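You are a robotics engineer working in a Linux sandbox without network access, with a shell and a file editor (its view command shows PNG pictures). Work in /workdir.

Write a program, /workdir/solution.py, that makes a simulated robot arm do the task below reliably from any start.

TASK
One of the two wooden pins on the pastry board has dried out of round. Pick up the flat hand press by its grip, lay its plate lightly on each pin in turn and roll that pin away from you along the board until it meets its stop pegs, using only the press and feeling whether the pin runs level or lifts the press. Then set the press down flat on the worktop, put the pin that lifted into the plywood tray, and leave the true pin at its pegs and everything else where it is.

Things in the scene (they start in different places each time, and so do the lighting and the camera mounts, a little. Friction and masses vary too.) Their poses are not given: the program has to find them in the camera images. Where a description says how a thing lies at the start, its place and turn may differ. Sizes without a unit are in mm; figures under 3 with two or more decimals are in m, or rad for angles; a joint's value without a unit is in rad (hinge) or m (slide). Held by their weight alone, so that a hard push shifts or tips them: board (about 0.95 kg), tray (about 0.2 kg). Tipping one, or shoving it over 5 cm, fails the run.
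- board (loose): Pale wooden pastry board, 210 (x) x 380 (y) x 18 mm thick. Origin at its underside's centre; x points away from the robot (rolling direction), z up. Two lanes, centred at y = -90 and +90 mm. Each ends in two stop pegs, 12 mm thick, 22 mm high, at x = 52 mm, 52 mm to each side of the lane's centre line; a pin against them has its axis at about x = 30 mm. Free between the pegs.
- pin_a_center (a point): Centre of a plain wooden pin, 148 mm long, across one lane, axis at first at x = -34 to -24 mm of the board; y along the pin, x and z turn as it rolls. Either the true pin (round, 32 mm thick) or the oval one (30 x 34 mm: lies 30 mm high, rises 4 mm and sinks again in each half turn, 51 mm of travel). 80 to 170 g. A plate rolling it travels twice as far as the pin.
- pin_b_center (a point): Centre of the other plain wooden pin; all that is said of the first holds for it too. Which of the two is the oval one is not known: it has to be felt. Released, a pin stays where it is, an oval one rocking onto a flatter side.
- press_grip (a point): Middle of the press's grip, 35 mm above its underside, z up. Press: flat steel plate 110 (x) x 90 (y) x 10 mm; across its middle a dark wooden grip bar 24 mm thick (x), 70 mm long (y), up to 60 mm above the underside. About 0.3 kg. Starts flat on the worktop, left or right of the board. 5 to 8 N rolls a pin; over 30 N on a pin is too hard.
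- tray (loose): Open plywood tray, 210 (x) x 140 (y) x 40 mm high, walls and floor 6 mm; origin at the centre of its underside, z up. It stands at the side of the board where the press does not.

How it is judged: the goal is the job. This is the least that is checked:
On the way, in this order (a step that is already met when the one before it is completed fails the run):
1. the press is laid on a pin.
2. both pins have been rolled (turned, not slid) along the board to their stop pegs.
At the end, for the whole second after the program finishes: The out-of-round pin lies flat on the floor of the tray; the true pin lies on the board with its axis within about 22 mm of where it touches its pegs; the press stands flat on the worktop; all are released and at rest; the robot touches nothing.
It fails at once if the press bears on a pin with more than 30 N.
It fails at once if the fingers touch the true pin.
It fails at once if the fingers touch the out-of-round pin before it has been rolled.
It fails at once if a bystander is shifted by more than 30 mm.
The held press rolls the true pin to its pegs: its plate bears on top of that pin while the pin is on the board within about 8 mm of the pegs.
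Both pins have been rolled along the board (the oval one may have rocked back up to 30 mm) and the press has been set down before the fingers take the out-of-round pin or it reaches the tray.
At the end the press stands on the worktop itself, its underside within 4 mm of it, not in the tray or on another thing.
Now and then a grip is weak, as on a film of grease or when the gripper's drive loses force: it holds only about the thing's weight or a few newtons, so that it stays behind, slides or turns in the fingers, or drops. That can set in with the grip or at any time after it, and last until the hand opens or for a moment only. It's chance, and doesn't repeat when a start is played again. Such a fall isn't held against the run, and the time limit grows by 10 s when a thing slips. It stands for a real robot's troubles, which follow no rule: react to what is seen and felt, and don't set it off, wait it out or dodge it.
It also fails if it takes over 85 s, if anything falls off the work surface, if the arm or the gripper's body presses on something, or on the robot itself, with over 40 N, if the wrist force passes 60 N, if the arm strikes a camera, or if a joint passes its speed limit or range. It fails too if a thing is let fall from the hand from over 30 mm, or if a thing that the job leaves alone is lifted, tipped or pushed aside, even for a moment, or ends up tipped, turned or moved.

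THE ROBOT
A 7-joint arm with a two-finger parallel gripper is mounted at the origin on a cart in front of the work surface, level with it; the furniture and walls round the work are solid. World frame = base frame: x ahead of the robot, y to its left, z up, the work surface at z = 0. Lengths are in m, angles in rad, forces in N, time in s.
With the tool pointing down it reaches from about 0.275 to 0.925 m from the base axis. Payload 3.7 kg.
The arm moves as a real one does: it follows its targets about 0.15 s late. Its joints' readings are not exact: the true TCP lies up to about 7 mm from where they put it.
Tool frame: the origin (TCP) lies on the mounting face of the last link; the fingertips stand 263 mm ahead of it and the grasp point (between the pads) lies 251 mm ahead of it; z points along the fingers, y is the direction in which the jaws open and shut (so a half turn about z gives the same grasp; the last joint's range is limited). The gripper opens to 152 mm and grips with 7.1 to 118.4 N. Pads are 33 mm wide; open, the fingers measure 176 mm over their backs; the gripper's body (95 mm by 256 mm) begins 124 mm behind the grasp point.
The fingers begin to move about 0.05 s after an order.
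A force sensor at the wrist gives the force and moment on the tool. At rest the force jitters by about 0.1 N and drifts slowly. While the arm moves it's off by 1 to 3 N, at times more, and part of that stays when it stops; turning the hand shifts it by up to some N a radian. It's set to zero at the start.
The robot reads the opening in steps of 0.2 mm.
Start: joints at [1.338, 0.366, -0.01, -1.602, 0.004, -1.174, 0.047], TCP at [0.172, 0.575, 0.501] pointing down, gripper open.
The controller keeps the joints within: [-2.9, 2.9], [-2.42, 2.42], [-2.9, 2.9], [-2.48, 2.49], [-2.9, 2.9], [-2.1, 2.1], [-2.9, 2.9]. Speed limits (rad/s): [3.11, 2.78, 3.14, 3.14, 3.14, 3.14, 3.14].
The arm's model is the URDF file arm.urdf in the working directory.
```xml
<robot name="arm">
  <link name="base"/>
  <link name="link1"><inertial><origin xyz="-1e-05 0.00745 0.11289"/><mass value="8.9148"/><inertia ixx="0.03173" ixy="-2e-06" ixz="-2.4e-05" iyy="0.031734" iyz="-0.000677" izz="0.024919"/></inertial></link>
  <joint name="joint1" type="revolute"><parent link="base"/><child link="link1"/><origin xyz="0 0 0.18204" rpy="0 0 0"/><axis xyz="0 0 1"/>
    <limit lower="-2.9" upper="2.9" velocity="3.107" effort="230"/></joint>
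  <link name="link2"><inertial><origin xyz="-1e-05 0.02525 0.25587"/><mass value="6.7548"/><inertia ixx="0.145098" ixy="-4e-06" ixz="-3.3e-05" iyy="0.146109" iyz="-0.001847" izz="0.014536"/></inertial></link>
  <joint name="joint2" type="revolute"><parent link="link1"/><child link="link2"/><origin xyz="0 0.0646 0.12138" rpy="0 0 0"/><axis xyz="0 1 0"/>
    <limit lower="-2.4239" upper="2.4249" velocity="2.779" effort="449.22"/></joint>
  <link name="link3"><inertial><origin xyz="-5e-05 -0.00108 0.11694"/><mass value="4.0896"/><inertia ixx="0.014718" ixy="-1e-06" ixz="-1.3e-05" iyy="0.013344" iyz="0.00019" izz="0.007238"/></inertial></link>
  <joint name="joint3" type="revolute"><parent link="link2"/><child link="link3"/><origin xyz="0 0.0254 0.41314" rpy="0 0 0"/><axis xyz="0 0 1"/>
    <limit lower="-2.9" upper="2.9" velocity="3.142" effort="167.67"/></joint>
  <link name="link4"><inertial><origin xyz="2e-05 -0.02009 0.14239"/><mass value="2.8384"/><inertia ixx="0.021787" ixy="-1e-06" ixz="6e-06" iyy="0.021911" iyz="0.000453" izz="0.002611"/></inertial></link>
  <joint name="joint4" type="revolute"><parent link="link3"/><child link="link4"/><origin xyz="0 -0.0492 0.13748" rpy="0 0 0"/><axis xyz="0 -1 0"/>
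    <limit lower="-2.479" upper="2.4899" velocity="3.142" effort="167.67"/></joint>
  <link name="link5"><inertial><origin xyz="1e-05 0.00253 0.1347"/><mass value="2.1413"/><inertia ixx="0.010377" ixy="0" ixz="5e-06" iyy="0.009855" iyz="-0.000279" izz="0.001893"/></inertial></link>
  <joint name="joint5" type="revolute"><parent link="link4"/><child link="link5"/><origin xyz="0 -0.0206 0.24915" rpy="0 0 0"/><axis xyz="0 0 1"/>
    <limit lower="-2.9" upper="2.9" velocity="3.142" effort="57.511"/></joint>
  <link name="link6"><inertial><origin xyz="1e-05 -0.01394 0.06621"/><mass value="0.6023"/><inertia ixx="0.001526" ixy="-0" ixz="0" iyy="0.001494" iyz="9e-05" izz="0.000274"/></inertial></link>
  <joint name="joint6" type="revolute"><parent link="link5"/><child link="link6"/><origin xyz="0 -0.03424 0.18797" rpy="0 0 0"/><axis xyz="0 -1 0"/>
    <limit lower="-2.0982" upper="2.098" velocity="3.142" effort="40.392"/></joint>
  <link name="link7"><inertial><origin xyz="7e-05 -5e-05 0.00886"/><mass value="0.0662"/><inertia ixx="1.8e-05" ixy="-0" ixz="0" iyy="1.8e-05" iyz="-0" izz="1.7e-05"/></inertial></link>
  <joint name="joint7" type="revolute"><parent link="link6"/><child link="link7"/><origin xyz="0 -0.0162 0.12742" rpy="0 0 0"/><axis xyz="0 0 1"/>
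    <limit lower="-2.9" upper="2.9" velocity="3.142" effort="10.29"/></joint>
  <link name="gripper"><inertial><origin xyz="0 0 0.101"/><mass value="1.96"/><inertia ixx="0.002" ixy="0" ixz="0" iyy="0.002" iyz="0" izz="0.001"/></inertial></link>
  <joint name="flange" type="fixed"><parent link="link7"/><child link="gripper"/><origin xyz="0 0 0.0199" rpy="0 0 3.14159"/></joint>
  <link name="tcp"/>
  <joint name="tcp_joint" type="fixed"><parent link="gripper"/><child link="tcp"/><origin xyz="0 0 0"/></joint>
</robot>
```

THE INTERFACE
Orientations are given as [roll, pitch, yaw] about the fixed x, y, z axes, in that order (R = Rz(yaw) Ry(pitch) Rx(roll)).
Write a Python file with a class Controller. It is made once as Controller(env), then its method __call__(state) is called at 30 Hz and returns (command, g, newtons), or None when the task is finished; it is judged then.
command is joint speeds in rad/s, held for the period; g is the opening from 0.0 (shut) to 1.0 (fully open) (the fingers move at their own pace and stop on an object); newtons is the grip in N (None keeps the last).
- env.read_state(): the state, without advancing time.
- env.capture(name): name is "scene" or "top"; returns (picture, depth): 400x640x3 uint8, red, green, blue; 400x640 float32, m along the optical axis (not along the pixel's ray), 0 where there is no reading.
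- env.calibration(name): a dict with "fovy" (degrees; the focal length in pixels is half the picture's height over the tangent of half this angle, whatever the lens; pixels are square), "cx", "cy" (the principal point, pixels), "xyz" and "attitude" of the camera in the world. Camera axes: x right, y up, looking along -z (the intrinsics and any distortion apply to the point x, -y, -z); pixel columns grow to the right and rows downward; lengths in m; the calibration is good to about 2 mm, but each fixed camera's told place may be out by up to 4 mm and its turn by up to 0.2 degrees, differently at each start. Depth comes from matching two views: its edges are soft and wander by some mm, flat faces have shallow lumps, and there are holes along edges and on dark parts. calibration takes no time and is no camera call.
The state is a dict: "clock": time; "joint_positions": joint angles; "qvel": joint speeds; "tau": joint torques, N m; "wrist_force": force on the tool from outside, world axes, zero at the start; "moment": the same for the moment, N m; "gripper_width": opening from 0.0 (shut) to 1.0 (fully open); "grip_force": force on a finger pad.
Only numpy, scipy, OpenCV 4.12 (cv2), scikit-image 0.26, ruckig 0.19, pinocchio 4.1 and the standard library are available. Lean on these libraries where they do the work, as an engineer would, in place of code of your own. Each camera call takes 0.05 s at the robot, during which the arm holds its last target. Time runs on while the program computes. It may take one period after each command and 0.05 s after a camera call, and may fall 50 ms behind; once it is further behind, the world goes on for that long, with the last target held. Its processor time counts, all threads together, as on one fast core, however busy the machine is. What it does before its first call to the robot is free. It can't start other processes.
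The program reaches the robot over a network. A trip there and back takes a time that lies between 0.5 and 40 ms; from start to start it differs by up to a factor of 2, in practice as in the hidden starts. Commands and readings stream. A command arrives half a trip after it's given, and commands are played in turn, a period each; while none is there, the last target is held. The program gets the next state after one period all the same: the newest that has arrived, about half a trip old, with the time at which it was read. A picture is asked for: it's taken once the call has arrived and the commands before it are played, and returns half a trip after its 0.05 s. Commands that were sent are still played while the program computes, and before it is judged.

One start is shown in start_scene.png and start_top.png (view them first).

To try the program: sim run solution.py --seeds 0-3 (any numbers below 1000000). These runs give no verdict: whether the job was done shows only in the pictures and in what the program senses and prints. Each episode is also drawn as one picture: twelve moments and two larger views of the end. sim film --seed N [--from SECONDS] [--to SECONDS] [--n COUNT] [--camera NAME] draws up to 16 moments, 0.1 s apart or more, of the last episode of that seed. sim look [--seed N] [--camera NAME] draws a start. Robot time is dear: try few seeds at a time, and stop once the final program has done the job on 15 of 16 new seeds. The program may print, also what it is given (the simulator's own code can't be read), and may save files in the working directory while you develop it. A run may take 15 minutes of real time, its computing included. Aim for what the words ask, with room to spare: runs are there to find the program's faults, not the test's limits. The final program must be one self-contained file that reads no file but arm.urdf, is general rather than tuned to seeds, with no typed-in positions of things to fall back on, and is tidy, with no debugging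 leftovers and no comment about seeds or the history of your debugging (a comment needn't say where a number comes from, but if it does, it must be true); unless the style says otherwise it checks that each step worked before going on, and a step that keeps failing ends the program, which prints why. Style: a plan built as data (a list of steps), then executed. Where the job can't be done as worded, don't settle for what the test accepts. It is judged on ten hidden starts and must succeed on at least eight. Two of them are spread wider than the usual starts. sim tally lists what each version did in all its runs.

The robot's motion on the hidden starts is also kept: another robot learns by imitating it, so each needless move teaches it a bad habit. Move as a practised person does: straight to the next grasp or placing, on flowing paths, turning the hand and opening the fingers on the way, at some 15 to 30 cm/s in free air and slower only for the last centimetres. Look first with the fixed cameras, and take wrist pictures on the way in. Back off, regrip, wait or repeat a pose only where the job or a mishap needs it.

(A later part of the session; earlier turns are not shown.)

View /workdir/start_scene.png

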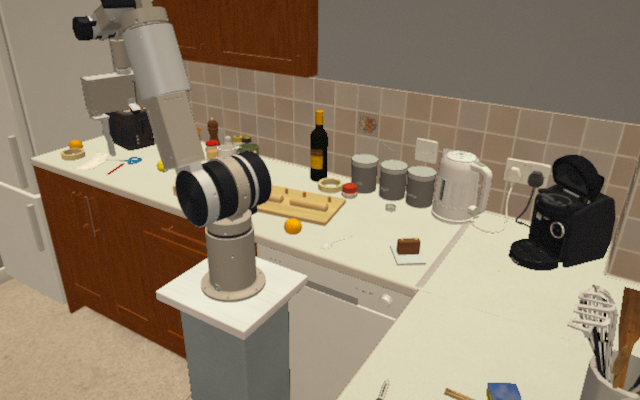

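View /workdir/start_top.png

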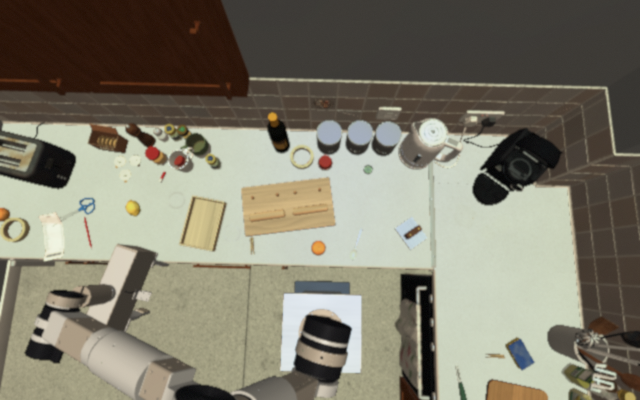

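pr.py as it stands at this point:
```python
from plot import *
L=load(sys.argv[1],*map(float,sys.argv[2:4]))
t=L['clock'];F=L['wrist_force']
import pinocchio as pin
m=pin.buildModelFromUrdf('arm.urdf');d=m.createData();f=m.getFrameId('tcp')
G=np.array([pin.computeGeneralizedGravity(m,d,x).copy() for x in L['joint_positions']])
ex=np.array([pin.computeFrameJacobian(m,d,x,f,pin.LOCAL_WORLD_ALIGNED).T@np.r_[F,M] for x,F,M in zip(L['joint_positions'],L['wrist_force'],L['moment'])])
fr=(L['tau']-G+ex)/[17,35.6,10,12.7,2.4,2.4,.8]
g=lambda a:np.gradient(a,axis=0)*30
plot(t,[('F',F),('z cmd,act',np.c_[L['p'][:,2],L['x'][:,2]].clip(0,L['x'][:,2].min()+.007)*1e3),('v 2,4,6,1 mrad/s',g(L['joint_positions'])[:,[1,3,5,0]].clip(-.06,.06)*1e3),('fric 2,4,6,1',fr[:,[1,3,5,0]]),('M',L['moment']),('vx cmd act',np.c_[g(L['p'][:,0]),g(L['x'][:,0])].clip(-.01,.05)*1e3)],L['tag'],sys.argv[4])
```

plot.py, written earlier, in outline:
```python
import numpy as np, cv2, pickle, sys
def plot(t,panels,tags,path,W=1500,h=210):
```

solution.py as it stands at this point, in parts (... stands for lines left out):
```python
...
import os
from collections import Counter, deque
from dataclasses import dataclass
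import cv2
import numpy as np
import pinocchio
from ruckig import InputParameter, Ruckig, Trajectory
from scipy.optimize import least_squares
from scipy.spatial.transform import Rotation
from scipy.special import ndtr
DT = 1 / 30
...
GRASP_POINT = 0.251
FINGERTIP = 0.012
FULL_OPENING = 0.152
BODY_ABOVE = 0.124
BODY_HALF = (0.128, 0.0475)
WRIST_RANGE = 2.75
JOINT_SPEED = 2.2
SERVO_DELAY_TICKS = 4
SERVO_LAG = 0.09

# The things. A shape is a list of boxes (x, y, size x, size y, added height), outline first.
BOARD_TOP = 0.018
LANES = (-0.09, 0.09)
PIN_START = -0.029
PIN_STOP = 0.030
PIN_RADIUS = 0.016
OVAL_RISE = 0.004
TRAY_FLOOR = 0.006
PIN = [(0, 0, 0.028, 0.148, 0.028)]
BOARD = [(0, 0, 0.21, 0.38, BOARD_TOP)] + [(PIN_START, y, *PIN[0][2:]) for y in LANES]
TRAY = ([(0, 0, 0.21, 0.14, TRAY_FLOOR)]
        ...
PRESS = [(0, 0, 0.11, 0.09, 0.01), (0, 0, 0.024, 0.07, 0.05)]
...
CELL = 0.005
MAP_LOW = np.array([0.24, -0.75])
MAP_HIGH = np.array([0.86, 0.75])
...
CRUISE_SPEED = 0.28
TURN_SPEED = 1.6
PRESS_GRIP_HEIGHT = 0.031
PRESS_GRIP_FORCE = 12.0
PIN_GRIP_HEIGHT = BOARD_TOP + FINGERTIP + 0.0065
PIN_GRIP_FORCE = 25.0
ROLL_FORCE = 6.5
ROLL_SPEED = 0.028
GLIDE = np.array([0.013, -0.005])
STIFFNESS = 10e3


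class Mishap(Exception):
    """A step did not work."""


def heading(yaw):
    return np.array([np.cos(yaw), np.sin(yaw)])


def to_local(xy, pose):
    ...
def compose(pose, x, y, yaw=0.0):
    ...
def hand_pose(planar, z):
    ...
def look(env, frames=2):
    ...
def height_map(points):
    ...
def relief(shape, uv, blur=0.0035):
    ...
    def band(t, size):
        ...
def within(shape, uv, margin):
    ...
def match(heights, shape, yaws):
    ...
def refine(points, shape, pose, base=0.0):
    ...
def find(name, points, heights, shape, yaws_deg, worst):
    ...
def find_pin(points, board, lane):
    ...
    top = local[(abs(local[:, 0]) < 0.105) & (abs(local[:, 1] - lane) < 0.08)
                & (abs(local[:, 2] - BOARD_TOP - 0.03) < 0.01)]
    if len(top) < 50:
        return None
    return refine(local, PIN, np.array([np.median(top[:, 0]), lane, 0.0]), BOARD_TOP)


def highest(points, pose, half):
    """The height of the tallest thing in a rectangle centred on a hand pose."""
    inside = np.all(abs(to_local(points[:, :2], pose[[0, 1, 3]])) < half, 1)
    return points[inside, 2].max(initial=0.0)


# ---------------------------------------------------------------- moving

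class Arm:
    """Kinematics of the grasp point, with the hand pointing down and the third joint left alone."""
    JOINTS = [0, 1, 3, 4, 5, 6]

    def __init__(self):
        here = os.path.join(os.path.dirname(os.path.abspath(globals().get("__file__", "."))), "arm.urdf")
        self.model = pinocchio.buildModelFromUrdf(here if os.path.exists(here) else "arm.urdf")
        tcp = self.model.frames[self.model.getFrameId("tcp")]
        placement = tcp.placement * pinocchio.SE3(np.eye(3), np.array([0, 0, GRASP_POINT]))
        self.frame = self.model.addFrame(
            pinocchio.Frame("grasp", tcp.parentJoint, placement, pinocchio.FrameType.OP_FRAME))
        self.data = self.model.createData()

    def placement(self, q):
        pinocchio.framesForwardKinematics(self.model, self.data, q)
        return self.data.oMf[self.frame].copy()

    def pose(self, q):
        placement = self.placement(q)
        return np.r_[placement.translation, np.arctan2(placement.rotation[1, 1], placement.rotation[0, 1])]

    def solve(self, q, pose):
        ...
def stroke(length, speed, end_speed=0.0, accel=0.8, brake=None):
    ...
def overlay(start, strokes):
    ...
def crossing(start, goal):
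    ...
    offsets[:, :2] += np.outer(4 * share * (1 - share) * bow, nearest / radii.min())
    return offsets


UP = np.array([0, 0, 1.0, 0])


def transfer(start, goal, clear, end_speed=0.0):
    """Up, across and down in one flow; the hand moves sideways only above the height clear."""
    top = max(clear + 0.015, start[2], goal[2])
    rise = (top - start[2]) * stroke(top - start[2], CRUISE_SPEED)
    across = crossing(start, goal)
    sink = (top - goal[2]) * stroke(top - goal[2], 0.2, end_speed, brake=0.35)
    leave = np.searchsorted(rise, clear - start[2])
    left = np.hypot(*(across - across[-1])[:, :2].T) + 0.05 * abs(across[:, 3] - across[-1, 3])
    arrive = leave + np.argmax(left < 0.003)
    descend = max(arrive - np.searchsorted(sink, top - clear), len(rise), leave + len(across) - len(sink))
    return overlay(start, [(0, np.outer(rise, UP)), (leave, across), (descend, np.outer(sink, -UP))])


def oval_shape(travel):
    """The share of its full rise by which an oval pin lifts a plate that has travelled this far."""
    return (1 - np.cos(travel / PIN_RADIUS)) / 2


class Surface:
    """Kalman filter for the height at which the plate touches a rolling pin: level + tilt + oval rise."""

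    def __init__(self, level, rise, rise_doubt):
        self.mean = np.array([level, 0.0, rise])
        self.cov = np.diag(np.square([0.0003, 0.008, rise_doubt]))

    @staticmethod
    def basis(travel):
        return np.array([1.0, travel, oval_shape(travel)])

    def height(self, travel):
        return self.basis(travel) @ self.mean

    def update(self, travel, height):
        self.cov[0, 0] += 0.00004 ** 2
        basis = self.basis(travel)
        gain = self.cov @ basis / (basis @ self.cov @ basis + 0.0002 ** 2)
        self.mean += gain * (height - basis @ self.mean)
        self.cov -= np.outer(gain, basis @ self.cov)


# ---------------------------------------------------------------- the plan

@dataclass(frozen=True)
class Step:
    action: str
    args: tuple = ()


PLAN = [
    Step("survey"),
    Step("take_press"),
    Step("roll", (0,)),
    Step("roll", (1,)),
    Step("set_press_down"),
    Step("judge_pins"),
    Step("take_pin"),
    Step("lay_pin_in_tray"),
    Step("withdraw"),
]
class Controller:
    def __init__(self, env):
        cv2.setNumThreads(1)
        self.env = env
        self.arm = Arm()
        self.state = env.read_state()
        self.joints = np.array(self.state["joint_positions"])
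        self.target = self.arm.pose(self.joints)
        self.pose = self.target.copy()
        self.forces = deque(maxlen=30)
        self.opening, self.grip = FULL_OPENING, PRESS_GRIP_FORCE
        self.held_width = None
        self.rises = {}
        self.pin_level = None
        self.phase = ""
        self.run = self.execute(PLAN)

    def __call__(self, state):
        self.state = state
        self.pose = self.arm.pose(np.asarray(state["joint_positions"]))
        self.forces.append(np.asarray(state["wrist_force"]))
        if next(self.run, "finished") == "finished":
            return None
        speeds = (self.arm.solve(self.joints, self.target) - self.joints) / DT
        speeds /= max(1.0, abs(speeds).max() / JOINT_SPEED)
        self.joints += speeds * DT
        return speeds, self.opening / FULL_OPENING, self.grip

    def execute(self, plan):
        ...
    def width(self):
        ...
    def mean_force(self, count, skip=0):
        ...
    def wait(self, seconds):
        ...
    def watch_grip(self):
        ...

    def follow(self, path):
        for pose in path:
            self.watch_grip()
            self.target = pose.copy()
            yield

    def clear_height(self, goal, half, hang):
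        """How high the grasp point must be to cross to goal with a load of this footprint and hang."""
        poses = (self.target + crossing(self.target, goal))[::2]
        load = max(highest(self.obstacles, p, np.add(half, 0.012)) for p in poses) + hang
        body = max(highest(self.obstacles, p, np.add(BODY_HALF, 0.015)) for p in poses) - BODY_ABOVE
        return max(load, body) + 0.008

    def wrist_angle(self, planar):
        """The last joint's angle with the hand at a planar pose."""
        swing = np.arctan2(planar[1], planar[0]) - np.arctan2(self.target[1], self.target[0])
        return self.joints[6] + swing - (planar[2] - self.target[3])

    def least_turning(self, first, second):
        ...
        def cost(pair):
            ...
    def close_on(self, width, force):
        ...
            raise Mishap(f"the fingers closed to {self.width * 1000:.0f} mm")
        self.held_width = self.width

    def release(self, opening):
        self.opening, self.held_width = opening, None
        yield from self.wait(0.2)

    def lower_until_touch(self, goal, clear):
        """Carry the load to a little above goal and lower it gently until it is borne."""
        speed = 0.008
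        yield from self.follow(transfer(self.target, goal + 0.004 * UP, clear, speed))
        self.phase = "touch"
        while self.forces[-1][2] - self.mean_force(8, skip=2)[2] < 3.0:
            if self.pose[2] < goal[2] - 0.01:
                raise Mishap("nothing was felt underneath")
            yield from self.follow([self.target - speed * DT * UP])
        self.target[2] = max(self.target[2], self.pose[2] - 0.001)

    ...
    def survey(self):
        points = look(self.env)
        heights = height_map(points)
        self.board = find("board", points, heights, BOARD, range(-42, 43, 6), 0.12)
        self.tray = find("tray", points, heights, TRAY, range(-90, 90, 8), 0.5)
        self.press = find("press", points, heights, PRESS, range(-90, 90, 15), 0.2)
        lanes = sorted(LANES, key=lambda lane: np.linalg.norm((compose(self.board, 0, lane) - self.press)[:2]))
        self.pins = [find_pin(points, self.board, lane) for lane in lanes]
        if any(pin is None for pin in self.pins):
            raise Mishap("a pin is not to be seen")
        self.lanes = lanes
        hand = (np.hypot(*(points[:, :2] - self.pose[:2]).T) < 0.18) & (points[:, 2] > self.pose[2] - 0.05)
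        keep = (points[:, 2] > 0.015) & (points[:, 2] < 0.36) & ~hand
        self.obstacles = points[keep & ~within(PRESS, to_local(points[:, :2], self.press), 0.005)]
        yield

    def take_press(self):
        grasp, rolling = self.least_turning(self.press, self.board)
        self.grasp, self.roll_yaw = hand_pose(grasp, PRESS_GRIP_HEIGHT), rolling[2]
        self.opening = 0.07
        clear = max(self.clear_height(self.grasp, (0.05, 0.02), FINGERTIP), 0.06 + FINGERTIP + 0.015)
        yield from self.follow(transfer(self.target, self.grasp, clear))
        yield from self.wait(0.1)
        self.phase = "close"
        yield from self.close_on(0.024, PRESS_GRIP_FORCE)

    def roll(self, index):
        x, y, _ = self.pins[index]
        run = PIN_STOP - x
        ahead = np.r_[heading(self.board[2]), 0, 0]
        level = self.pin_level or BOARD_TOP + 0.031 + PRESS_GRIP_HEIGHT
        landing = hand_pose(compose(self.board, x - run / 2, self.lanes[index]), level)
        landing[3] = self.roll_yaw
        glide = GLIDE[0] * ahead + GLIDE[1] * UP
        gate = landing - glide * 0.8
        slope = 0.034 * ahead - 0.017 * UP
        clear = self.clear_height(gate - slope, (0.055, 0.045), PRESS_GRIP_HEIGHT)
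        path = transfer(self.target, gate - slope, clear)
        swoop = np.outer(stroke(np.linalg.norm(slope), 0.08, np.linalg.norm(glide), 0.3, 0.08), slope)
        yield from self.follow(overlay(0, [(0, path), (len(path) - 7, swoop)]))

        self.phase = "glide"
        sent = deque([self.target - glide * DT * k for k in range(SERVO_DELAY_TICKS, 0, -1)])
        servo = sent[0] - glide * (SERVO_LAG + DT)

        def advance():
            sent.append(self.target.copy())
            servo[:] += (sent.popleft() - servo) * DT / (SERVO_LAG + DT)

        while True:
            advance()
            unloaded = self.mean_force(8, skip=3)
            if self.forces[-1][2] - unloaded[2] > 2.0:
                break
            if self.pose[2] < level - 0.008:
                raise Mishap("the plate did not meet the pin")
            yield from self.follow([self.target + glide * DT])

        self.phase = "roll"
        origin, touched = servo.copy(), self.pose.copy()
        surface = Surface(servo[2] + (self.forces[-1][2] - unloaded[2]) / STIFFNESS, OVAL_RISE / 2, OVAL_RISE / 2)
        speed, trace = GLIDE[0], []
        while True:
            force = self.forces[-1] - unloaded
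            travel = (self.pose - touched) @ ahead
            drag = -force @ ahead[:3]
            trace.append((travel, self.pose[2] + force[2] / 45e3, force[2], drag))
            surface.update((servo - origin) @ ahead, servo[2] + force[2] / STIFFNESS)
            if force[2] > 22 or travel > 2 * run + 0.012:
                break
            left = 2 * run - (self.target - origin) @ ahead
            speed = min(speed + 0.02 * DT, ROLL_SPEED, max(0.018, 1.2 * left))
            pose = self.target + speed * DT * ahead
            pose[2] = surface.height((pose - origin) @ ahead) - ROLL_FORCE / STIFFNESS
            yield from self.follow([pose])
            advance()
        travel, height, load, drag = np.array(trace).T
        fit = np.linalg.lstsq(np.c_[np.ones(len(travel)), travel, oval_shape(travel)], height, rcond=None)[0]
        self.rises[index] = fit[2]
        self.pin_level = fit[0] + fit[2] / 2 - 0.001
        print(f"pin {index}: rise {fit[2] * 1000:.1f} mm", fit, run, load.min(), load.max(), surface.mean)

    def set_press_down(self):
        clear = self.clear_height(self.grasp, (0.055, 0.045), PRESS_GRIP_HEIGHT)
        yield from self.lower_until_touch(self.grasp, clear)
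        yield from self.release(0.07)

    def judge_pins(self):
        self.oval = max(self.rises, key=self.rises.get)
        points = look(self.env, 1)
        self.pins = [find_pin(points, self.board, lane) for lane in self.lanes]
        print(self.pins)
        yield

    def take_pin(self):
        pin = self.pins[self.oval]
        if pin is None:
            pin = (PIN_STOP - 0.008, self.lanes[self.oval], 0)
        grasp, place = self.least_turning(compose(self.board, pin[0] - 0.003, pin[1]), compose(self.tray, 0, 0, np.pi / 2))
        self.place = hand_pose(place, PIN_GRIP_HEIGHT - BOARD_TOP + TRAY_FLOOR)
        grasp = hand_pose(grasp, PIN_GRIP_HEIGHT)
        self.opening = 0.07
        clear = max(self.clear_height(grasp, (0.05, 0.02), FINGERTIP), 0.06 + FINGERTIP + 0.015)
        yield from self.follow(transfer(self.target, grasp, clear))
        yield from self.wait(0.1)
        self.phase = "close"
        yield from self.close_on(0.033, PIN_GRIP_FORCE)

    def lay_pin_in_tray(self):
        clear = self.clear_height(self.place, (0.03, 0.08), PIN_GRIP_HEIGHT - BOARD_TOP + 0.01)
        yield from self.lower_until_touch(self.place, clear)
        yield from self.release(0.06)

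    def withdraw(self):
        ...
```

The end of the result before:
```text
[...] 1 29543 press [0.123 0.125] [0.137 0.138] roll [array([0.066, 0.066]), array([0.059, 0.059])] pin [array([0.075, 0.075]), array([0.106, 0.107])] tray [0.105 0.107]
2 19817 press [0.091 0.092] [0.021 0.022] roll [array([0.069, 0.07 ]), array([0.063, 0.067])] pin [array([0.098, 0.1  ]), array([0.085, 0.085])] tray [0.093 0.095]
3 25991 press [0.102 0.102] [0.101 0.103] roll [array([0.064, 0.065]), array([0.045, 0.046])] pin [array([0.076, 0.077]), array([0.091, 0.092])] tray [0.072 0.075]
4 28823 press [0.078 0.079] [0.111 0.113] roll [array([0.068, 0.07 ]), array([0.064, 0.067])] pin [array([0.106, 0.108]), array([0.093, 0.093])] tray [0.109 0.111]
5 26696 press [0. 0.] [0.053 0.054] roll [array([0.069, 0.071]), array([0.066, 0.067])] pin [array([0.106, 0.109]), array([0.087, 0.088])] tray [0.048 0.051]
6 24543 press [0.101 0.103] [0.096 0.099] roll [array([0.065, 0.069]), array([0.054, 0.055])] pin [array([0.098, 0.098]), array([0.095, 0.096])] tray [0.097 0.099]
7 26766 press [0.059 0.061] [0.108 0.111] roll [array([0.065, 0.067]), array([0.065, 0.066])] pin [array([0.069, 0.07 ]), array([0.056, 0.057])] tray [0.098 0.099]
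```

```bash
cd /workdir; python3 - <<'E'
import re
s=open('solution.py').read()
def sub(a,b,new):
    global s
    i=s.index(a);j=s.index(b,i) if b else len(s);s=s[:i]+new+s[j:]
sub('SERVO_DELAY_TICKS','\n# The things','LAG = 0.2\nSERVO_STIFFNESS = 15e3\nCONTACT_STIFFNESS = 100e3\n')
sub('GLIDE = ','\n\nclass Mishap','GLIDE = np.array([0.013, -0.004])\n')
sub('def highest','\n\n# ------','''def highest(points, pose, half):
    """The height of the tallest thing in a rectangle centred on a hand pose."""
    inside = np.all(abs(to_local(points[:, :2], pose[[0, 1, 3]])) < half, 1)
    return points[inside, 2].max(initial=0.0)


def body_room(points, pose):
    """The gap between the gripper's body and the nearest thing beside or under it."""
    beside = np.maximum(abs(to_local(points[:, :2], pose[[0, 1, 3]])) - BODY_HALF, 0)
    return np.maximum(np.hypot(*beside.T), pose[2] + BODY_ABOVE - points[:, 2]).min(initial=1.0)


def peaks(points):
    """Thin a cloud down to the highest point in each cell."""
    points = points[np.argsort(-points[:, 2])]
    cells = ((points[:, :2] - MAP_LOW) / 0.008).astype(int)
    return points[np.unique(cells @ (1000, 1), return_index=True)[1]]


def block(pose, size, height):
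    """Points that cover the top of a block."""
    grid = np.mgrid[-0.5:0.5:(size[0] // 0.02 + 2) * 1j, -0.5:0.5:(size[1] // 0.02 + 2) * 1j].reshape(2, -1).T * size
    return np.c_[pose[:2] + to_local(grid, np.array([0, 0, -pose[2]])), np.full(len(grid), height)]
''')
sub('def transfer','def oval_shape','''def transfer(start, goal, obstacles, half, hang, end_speed=0.0):
    """Up, across and down in one flow, clear of the obstacles with a load of this half size and hang."""
    across = crossing(start, goal)
    floor = np.array([max(highest(obstacles, pose, np.add(half, 0.012)) + hang + 0.008,
                          highest(obstacles, pose, np.add(BODY_HALF, 0.012)) - BODY_ABOVE + 0.015)
                      for pose in start + across])
    for end in (across[0], across[-1]):
        floor[np.hypot(*(across - end)[:, :2].T) + 0.05 * abs(across[:, 3] - end[3]) < 0.005] = -1
    top = max(floor.max() + 0.012, goal[2], min(start[2], goal[2] + 0.09))
    if top > start[2]:
        rise = (top - start[2]) * stroke(top - start[2], CRUISE_SPEED)
    else:
        rise = (top - start[2]) * np.sin(np.linspace(0, np.pi / 2, max(len(across), 20))) ** 2
    sink = (goal[2] - top) * stroke(top - goal[2], 0.2, end_speed, brake=0.35)
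    ticks = np.arange(len(across))
    leave = max(np.searchsorted(np.maximum.accumulate(rise), floor - start[2]) - ticks)
    descend = max(leave + max(ticks - np.searchsorted(-sink, top - floor)), len(rise) - 6, 0)
    return overlay(start, [(0, np.outer(rise, UP)), (leave, across), (descend, np.outer(sink, UP))])


''')
sub('def oval_shape','# ---------------------------------------------------------------- the plan','''class Surface:
    """Kalman filter for the height of a plate on a rolling pin: a level plus the wave of an oval."""

    def __init__(self, level, rise, rise_doubt):
        self.mean = np.array([level, rise, 0.0])
        self.cov = np.diag(np.square([0.0002, rise_doubt, 0.0001]))

    @staticmethod
    def basis(travel):
        angle = travel / PIN_RADIUS
        return np.array([np.ones_like(angle), (1 - np.cos(angle)) / 2, np.sin(angle) / 2])

    def height(self, travel):
        return self.mean @ self.basis(travel)

    def update(self, travel, height):
        self.cov += np.diag(np.square([0.00003, 0.00004, 0.00004]))
        basis = self.basis(travel)
        gain = self.cov @ basis / (basis @ self.cov @ basis + 0.00012 ** 2)
        self.mean += gain * (height - basis @ self.mean)
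        self.cov -= np.outer(gain, basis @ self.cov)


''')
sub('    def clear_height','    def wrist_angle','')
sub('    def lower_until_touch','        self.phase = "touch"','''    def lower_until_touch(self, goal, half, hang):
        """Carry the load to a little above goal and lower it gently until it is borne."""
        speed = 0.008
        yield from self.follow(transfer(self.target, goal + 0.004 * UP, self.obstacles, half, hang, speed))
''')
sub('        self.obstacles = points[keep','    def judge_pins','''        keep &= ~within(PRESS, to_local(points[:, :2], self.press), 0.005)
        self.obstacles = np.vstack([peaks(points[keep]), block(compose(self.board, 0.005, 0), (0.12, 0.33), 0.052)])
        yield

    def take_press(self):
        def room(turn):
            poses = [hand_pose(compose(self.press, 0, 0, turn), PRESS_GRIP_HEIGHT)]
            poses += [hand_pose(compose(self.board, 0.075, lane, turn), 0.048 + PRESS_GRIP_HEIGHT) for lane in LANES]
            return min(0.02, *(body_room(self.obstacles, pose) for pose in poses))
        turn, width, force = max([(0.0, 0.024, PRESS_GRIP_FORCE), (np.pi / 2, 0.07, 60.0)], key=lambda g: room(g[0]))
        grasp, rolling = self.least_turning(compose(self.press, 0, 0, turn), compose(self.board, 0, 0, turn))
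        self.grasp, self.roll_yaw = hand_pose(grasp, PRESS_GRIP_HEIGHT), rolling[2]
        self.plate_half = (0.045, 0.055) if turn else (0.055, 0.045)
        self.opening = self.press_opening = width + 0.04
        self.press_block = block(self.press, (0.024, 0.07), 0.066)
        yield from self.follow(transfer(self.target, self.grasp, np.vstack([self.obstacles, self.press_block]),
                                        (self.opening / 2 + 0.012, 0.017), FINGERTIP))
        self.phase = "close"
        yield from self.close_on(width, force)

    def roll(self, index):
        x, y, _ = self.pins[index]
        run = PIN_STOP - x
        ahead = np.r_[heading(self.board[2]), 0, 0]
        pitch_axis = np.cross((0, 0, 1), ahead[:3])
        level = self.pin_level or BOARD_TOP + 0.031 + PRESS_GRIP_HEIGHT
        landing = hand_pose(compose(self.board, x - run / 2, self.lanes[index]), level)
        landing[3] = self.roll_yaw
        glide = GLIDE[0] * ahead + GLIDE[1] * UP
        gate = landing - glide * 0.7
        slope = 0.034 * ahead - 0.017 * UP
        path = transfer(self.target, gate - slope, self.obstacles, self.plate_half, PRESS_GRIP_HEIGHT)
        swoop = np.outer(stroke(np.linalg.norm(slope), 0.08, np.linalg.norm(glide), 0.3, 0.08), slope)
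        yield from self.follow(overlay(0, [(0, path), (len(path) - 9, swoop)]))

        self.phase = "glide"
        while self.forces[-1][2] - self.mean_force(8, skip=3)[2] < 2.0:
            if self.pose[2] < level - 0.008:
                raise Mishap("the plate did not meet the pin")
            yield from self.follow([self.target + glide * DT])

        self.phase = "roll"
        unloaded, moment = self.mean_force(8, skip=3), np.mean(list(self.moments)[-11:-3], 0)
        touched = self.pose.copy()
        surface = Surface(touched[2], OVAL_RISE / 2, OVAL_RISE / 2)
        speed, sink, trace, levers = GLIDE[0], 0.0003 + ROLL_FORCE / SERVO_STIFFNESS, [], []
        while True:
            load = self.forces[-1][2] - unloaded[2]
            travel = (self.pose - touched) @ ahead
            height = self.pose[2] + load / CONTACT_STIFFNESS
            if load > 1.0:
                trace.append((travel, height, load))
                levers.append((self.moments[-1] - moment) @ pitch_axis / max(load, 3.0))
            if load > 1.0 or height < surface.height(travel):
                surface.update(travel, height)
            sink = np.clip(sink + 1.2 * DT * (ROLL_FORCE - load) / SERVO_STIFFNESS, -0.001, 0.003)
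            left = 2 * run - travel
            if left < 0.02 and min(levers[-2:]) - np.median(levers[-12:-5]) > 0.022:
                break
            if load > 24 or left < -0.014:
                print("no pegs felt")
                break
            speed = min(speed + 0.02 * DT, ROLL_SPEED, max(0.02, 1.2 * left))
            pose = self.target + speed * DT * ahead
            pose[2] = surface.height(travel + speed * LAG) - sink
            yield from self.follow([pose])
        travel, height, load = np.array(trace).T
        fit = np.linalg.lstsq(np.c_[Surface.basis(travel).T, travel], height, rcond=None)[0]
        self.rises[index] = np.hypot(*fit[1:3])
        self.pin_level = fit[0] + self.rises[index] - 0.002
        print(f"pin {index}: rise {self.rises[index] * 1000:.1f} mm", (fit * 1000).round(1), "left", round(left, 4), load.min().round(1), load.max().round(1), (touched - landing).round(4))

    def set_press_down(self):
        yield from self.lower_until_touch(self.grasp, self.plate_half, PRESS_GRIP_HEIGHT)
        yield from self.release(self.press_opening)
        self.obstacles = np.vstack([self.obstacles, self.press_block])

''')
s=s.replace('''        clear = max(self.clear_height(grasp, (0.05, 0.02), FINGERTIP), 0.06 + FINGERTIP + 0.015)
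        yield from self.follow(transfer(self.target, grasp, clear))
        yield from self.wait(0.1)
''','''        yield from self.follow(transfer(self.target, grasp, self.obstacles, (0.047, 0.017), FINGERTIP))
''').replace('''        self.opening = 0.07
''','''        self.opening = max(self.opening, 0.07)
''').replace('''        clear = self.clear_height(self.place, (0.03, 0.08), PIN_GRIP_HEIGHT - BOARD_TOP + 0.01)
        yield from self.lower_until_touch(self.place, clear)
''','''        yield from self.lower_until_touch(self.place, (0.03, 0.08), PIN_GRIP_HEIGHT - BOARD_TOP + 0.008)
''').replace('''        self.forces = deque(maxlen=30)
''','''        self.forces, self.moments = deque(maxlen=30), deque(maxlen=30)
''').replace('''        if next(self.run''','''        self.moments.append(np.asarray(state["moment"]))
        if next(self.run''')
open('solution.py','w').write(s)
E
cat solution.py wrap.py > dev.py; sim run dev.py --seeds 4-7
```

```text
seed 4: ran (32.23 s, 0.41 s of it while the program computed)
  peaks (forces smoothed over 0.04 s; joint_speed as a share of its limit): {'wrist_N': 15.72, 'joint_speed': 0.29}
  printed:
    LOG 3780
    no pegs felt
    pin 0: rise 3.0 mm [80.4  1.7  2.5 -9. ] left -0.0146 1.8 14.2 [0.002  0.     0.0003 0.0003]
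    pin 1: rise 0.5 mm [82.2 -0.4 -0.3 -6.8] left 0.0054 1.5 14.5 [-0.0009 -0.0002  0.001  -0.0005]
    [array([-0.02901506,  0.08867376,  0.0113803 ]), array([ 0.02715002, -0.09044277,  0.01941493])]
seed 5: stopped at 27.49 s: the force at the wrist passed 60 N (27.49 s, 0.42 s of it while the program computed)
  peaks (forces smoothed over 0.04 s; joint_speed as a share of its limit): {'wrist_N': 62.73, 'joint_speed': 0.59}
  printed:
    LOG 1378
    no pegs felt
    pin 0: rise 2.9 mm [80.9  0.3  2.9 13.2] left -0.0143 1.4 20.6 [-0.0004 -0.0002  0.0009  0.0002]
    pin 1: rise 0.1 mm [ 83.9   0.1  -0.1 -18. ] left -0.001 1.0 9.5 [-0.0038  0.0004  0.0021 -0.0001]
    [None, array([0.03408669, 0.08828772, 0.00289794])]
seed 6: ran (31.26 s, 0.4 s of it while the program computed)
  peaks (forces smoothed over 0.04 s; joint_speed as a share of its limit): {'wrist_N': 20.8, 'joint_speed': 0.58}
  printed:
    LOG 9115
    pin 0: rise 0.2 mm [82.2 -0.1 -0.1 -0.4] left 0.0069 2.6 10.2 [-0.0049  0.0006  0.0024  0.0001]
    no pegs felt
    pin 1: rise 4.8 mm [ 80.2   3.5   3.3 -17.4] left -0.0143 1.1 14.6 [ 0.0035 -0.0008 -0.0002 -0.0004]
    [array([0.02580389, 0.09131511, 0.04010274]), array([-0.08095374, -0.09852977,  0.01343226])]
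seed 7: ran (31.73 s, 0.39 s of it while the program computed)
  peaks (forces smoothed over 0.04 s; joint_speed as a share of its limit): {'wrist_N': 17.3, 'joint_speed': 0.41}
  printed:
    LOG 1293
    no pegs felt
    pin 0: rise 1.7 mm [80.7 -0.   1.7 -2.5] left -0.0142 1.5 14.5 [0.0024 0.0002 0.0003 0.0002]
    pin 1: rise 0.2 mm [82.  -0.2 -0.2 -3.2] left 0.0058 1.1 11.0 [-0.0031  0.0002  0.002   0.0004]
    [array([-0.03014718,  0.09434797, -0.0089536 ]), array([ 0.03032658, -0.09097032,  0.02624923])]
seed 4 drawn, picture: /workdir/pics/film_14_4.png
seed 5 drawn, picture: /workdir/pics/film_14_5.png
seed 6 drawn, picture: /workdir/pics/film_14_6.png
seed 7 drawn, picture: /workdir/pics/film_14_7.png
4 run
```

```bash
cd /workdir; python3 pr.py data/log_3780.pkl 6 13.5 pics/p.png;python3 pr.py data/log_1378.pkl 8 16 pics/q.png
```

View /workdir/pics/p.png

View /workdir/pics/q.png

View /workdir/pics/film_14_5.png

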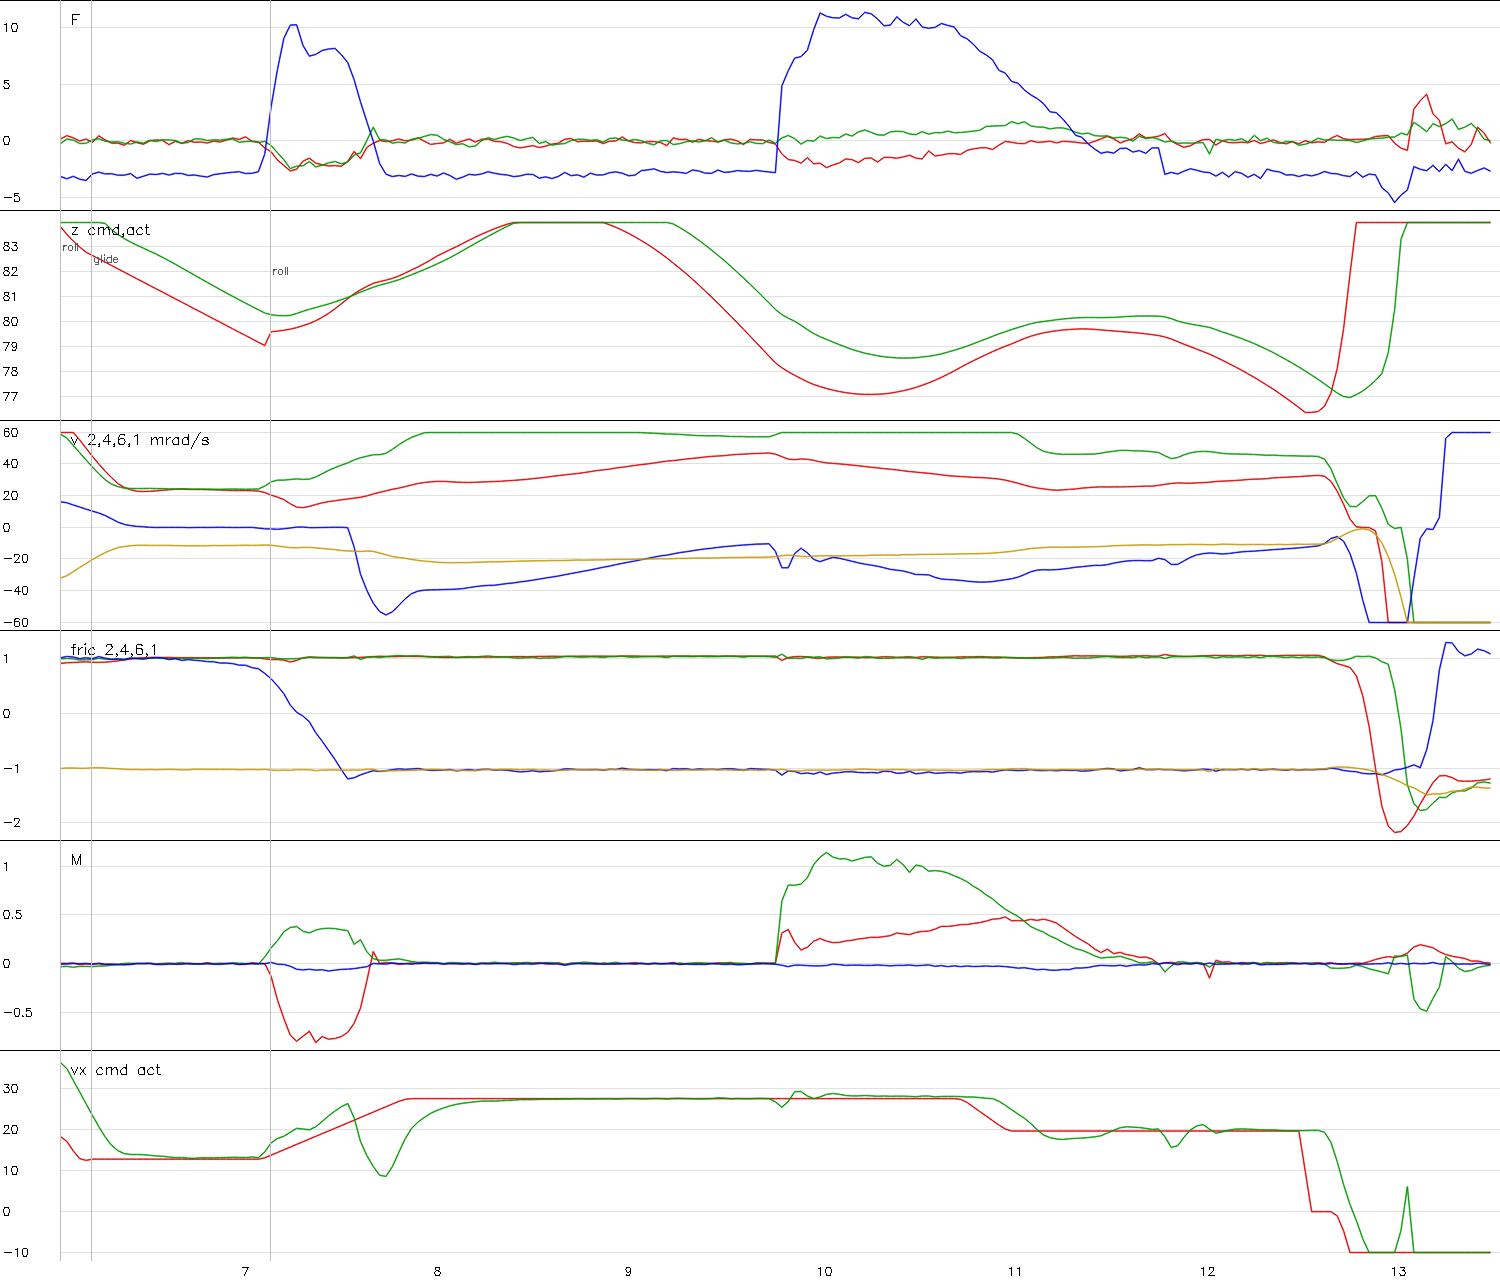

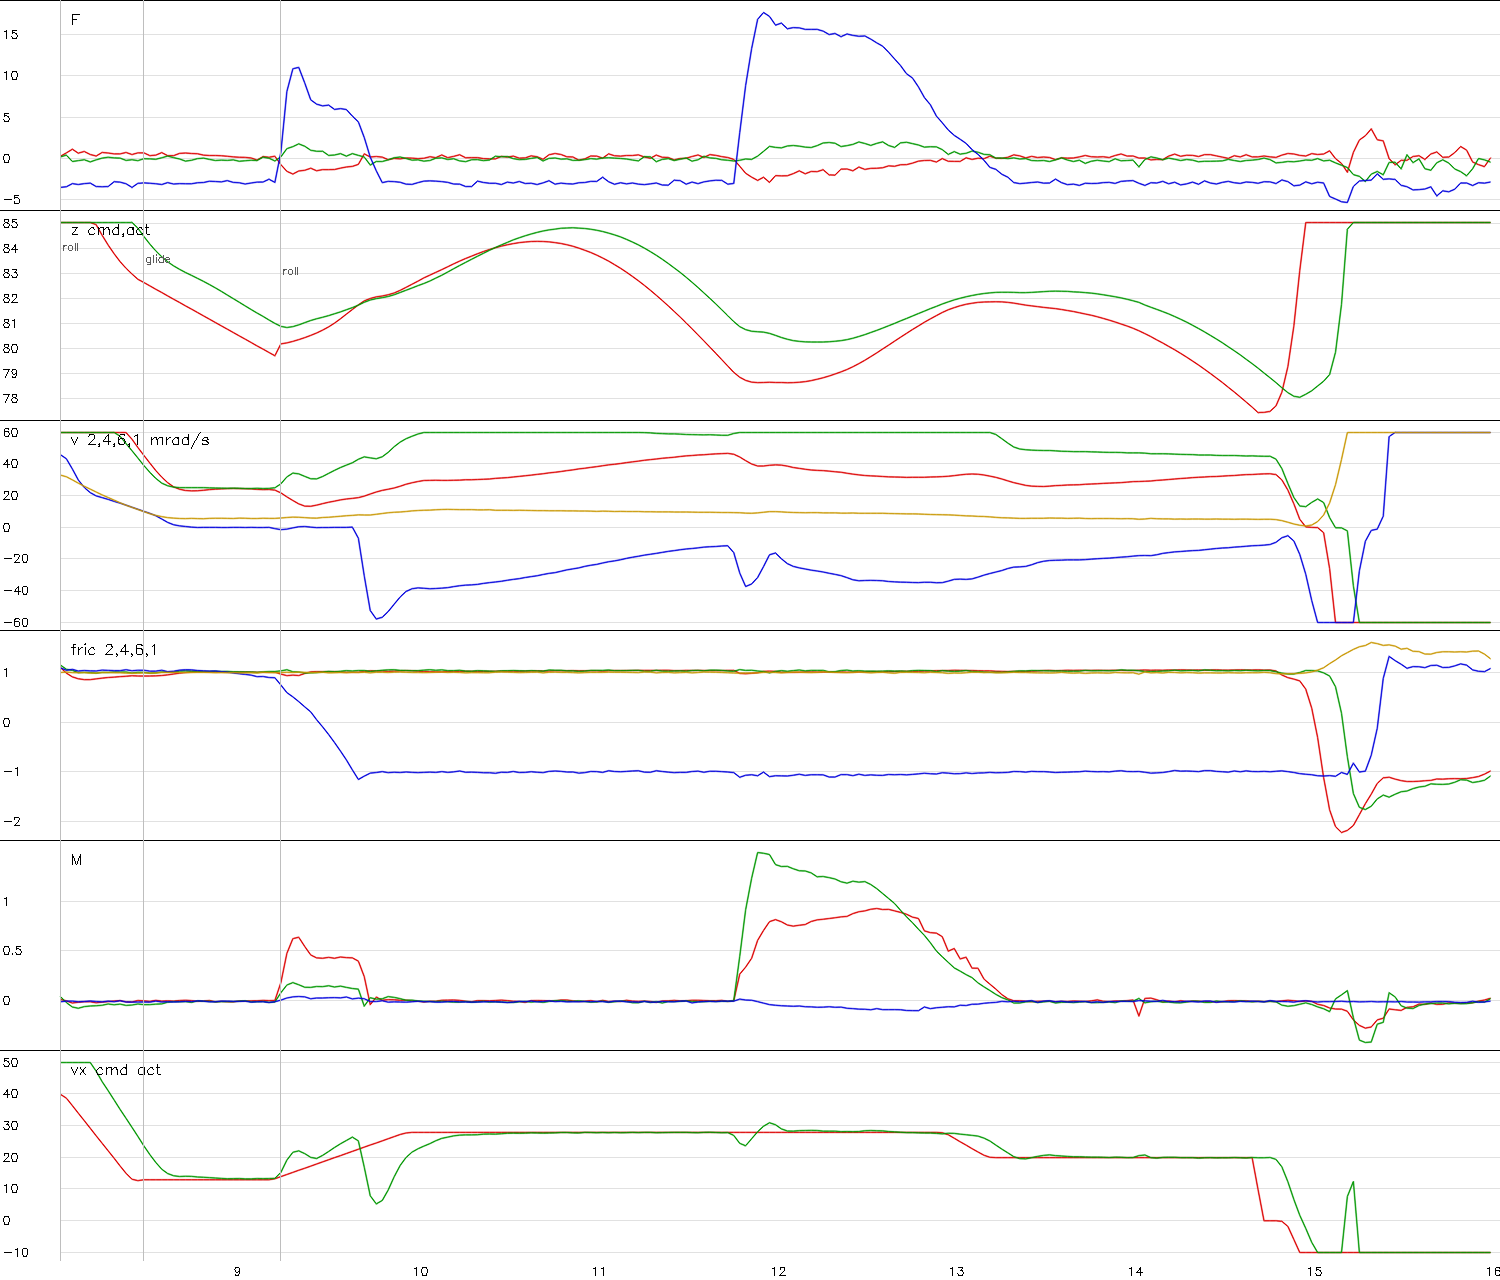

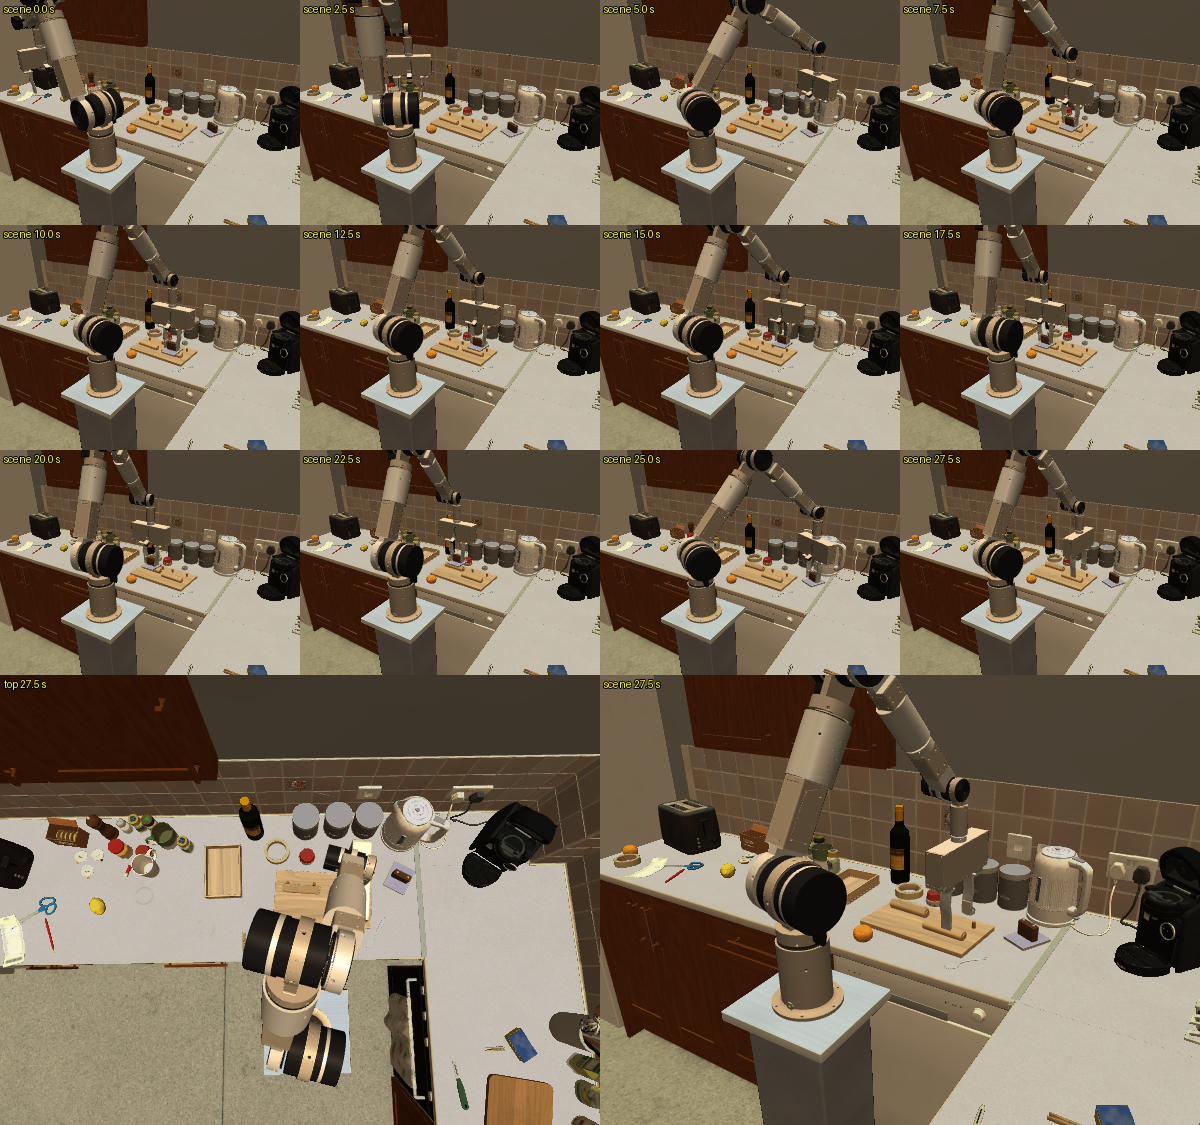

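```bash
cd /workdir; cat > id3.py <<'E'
from plot import *
np.set_printoptions(suppress=True,precision=3,linewidth=200)
for k in('9054','3780','1378','9115','1293'):
    L=load(f'data/log_{k}.pkl');t=L['clock'];z=L['x'][:,2]*1e3;zc=L['p'][:,2]*1e3;F=L['wrist_force'][:,2]+3
    vx=np.gradient(L['x'][:,0])*30e3
    m=((L['tag']=='roll')|(L['tag']=='glide'))&(z<86)&(z>70)&(vx>5)&(vx<35)
    m=np.convolve(m,np.ones(11),'same')>10.5
    vz=np.gradient(z)*30;az=np.gradient(vz)*30;best=[]
    for d in np.arange(.03,.25,.008):
        A=np.c_[z-np.interp(t-d,t,zc),vz,az,np.ones(len(t))][m]
        c=np.linalg.lstsq(A,F[m],rcond=None)[0];best.append((np.std(A@c-F[m]),d,c))
    print(k,m.sum(),min(best,key=lambda b:b[0]))
# height at first contact vs load
L=load('data/log_9115.pkl');i=np.flatnonzero((L['tag'][1:]=='roll')&(L['tag'][:-1]=='glide'))
for j in i:
    print(np.c_[L['x'][j-2:j+32,0]*1e3,L['x'][j-2:j+32,2]*1e3,L['p'][j-2:j+32,2]*1e3,L['wrist_force'][j-2:j+32,2]+3,L['joint_positions'][j-2:j+32]@[0,1e3,0,-1e3,0,-1e3,0]-np.pi*1e3])
E
python3 id3.py
```

```text
9054 375 (np.float64(2.15371385114325), np.float64(0.14200000000000002), array([ 9.761,  1.56 ,  0.037, -1.353]))
3780 331 (np.float64(2.0463544106626017), np.float64(0.126), array([13.859,  1.244,  0.054, -5.169]))
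1378 340 (np.float64(2.3067924879407293), np.float64(0.14200000000000002), array([14.093,  1.052,  0.061, -5.337]))
9115 315 (np.float64(2.5683324816381643), np.float64(0.15), array([14.695,  1.252,  0.056, -4.819]))
1293 333 (np.float64(2.0191233478373007), np.float64(0.14200000000000002), array([11.798,  1.113,  0.04 , -3.755]))
[[439.054  82.745  81.333   0.517  -1.495]
 [439.517  82.62   81.2     0.094  -1.55 ]
 [439.975  82.488  81.067   0.717  -1.587]
 [440.481  82.378  81.668   2.854  -1.701]
 [441.067  82.308  81.651   4.783  -1.927]
 [441.677  82.253  81.636   5.998  -2.195]
 [442.296  82.22   81.626   6.683  -2.507]
 [442.926  82.228  81.618   5.361  -2.933]
 [443.526  82.248  81.614   4.193  -3.362]
 [444.093  82.262  81.609   3.261  -3.749]
 [444.659  82.255  81.601   2.945  -4.097]
 [445.259  82.242  81.588   2.993  -4.457]
 [445.905  82.228  81.569   3.071  -4.848]
 [446.604  82.212  81.542   3.084  -5.272]
 [447.34   82.196  81.505   3.022  -5.722]
 [448.114  82.181  81.463   3.277  -6.196]
 [448.919  82.164  81.416   3.645  -6.688]
 [449.538  82.157  81.373   3.432  -6.595]
 [450.002  82.155  81.345   4.05   -6.024]
 [450.529  82.158  81.328   4.387  -5.564]
 [451.081  82.148  81.31    4.615  -5.137]
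 [451.646  82.125  81.284   4.93   -4.71 ]
 [452.231  82.091  81.243   4.93   -4.298]
 [452.851  82.055  81.192   5.256  -3.92 ]
 [453.519  82.025  81.136   5.396  -3.607]
 [454.237  81.999  81.088   6.125  -3.357]
 [455.029  81.99   81.057   6.805  -3.227]
 [455.883  81.982  81.04    7.267  -3.184]
 [456.769  81.977  81.033   7.608  -3.176]
 [457.684  81.966  81.034   8.338  -3.182]
 [458.605  81.955  81.045   9.429  -3.169]
 [459.559  81.95   81.063  10.302  -3.214]
 [460.536  81.952  81.086  10.494  -3.299]
 [461.497  81.95   81.105  10.189  -3.351]]
[[435.758  80.507  79.198   0.311  -1.695]
 [436.204  80.376  79.065   0.169  -1.727]
 [436.644  80.243  78.932   1.408  -1.742]
 [437.156  80.174  79.521   8.464  -1.893]
 [437.838  80.181  79.579  12.866  -2.341]
 [438.568  80.219  79.642  14.011  -2.885]
 [439.243  80.252  79.704  14.29   -3.381]
 [439.946  80.325  79.785  14.834  -3.978]
 [440.656  80.422  79.879  12.817  -4.635]
 [441.343  80.51   79.986  11.244  -5.263]
 [442.016  80.585  80.112  10.967  -5.84 ]
 [442.73   80.658  80.261  11.057  -6.443]
 [443.49   80.739  80.437  11.04   -7.094]
 [444.3    80.827  80.633  10.799  -7.785]
 [445.153  80.922  80.845  10.416  -8.531]
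 [446.035  81.022  81.055   9.474  -9.295]
 [446.95   81.128  81.255   8.224 -10.104]
 [447.719  81.243  81.412   5.073 -10.462]
 [448.106  81.332  81.505   2.459  -9.863]
 [448.251  81.391  81.563   1.361  -8.663]
 [448.363  81.449  81.59    0.395  -7.326]
 [448.564  81.516  81.633   0.083  -6.138]
 [448.927  81.611  81.708   0.174  -5.237]
 [449.431  81.717  81.81   -0.07   -4.581]
 [450.036  81.821  81.934   0.263  -4.103]
 [450.712  81.913  82.063   0.11   -3.731]
 [451.428  81.996  82.188   0.143  -3.394]
 [452.174  82.081  82.321   0.037  -3.09 ]
 [452.948  82.173  82.462   0.092  -2.814]
 [453.753  82.276  82.611   0.005  -2.564]
 [454.59   82.388  82.716  -0.057  -2.369]
 [455.455  82.516  82.84    0.123  -2.224]
 [456.329  82.648  82.962   0.078  -2.095]
 [457.216  82.788  83.088   0.214  -1.992]]
```

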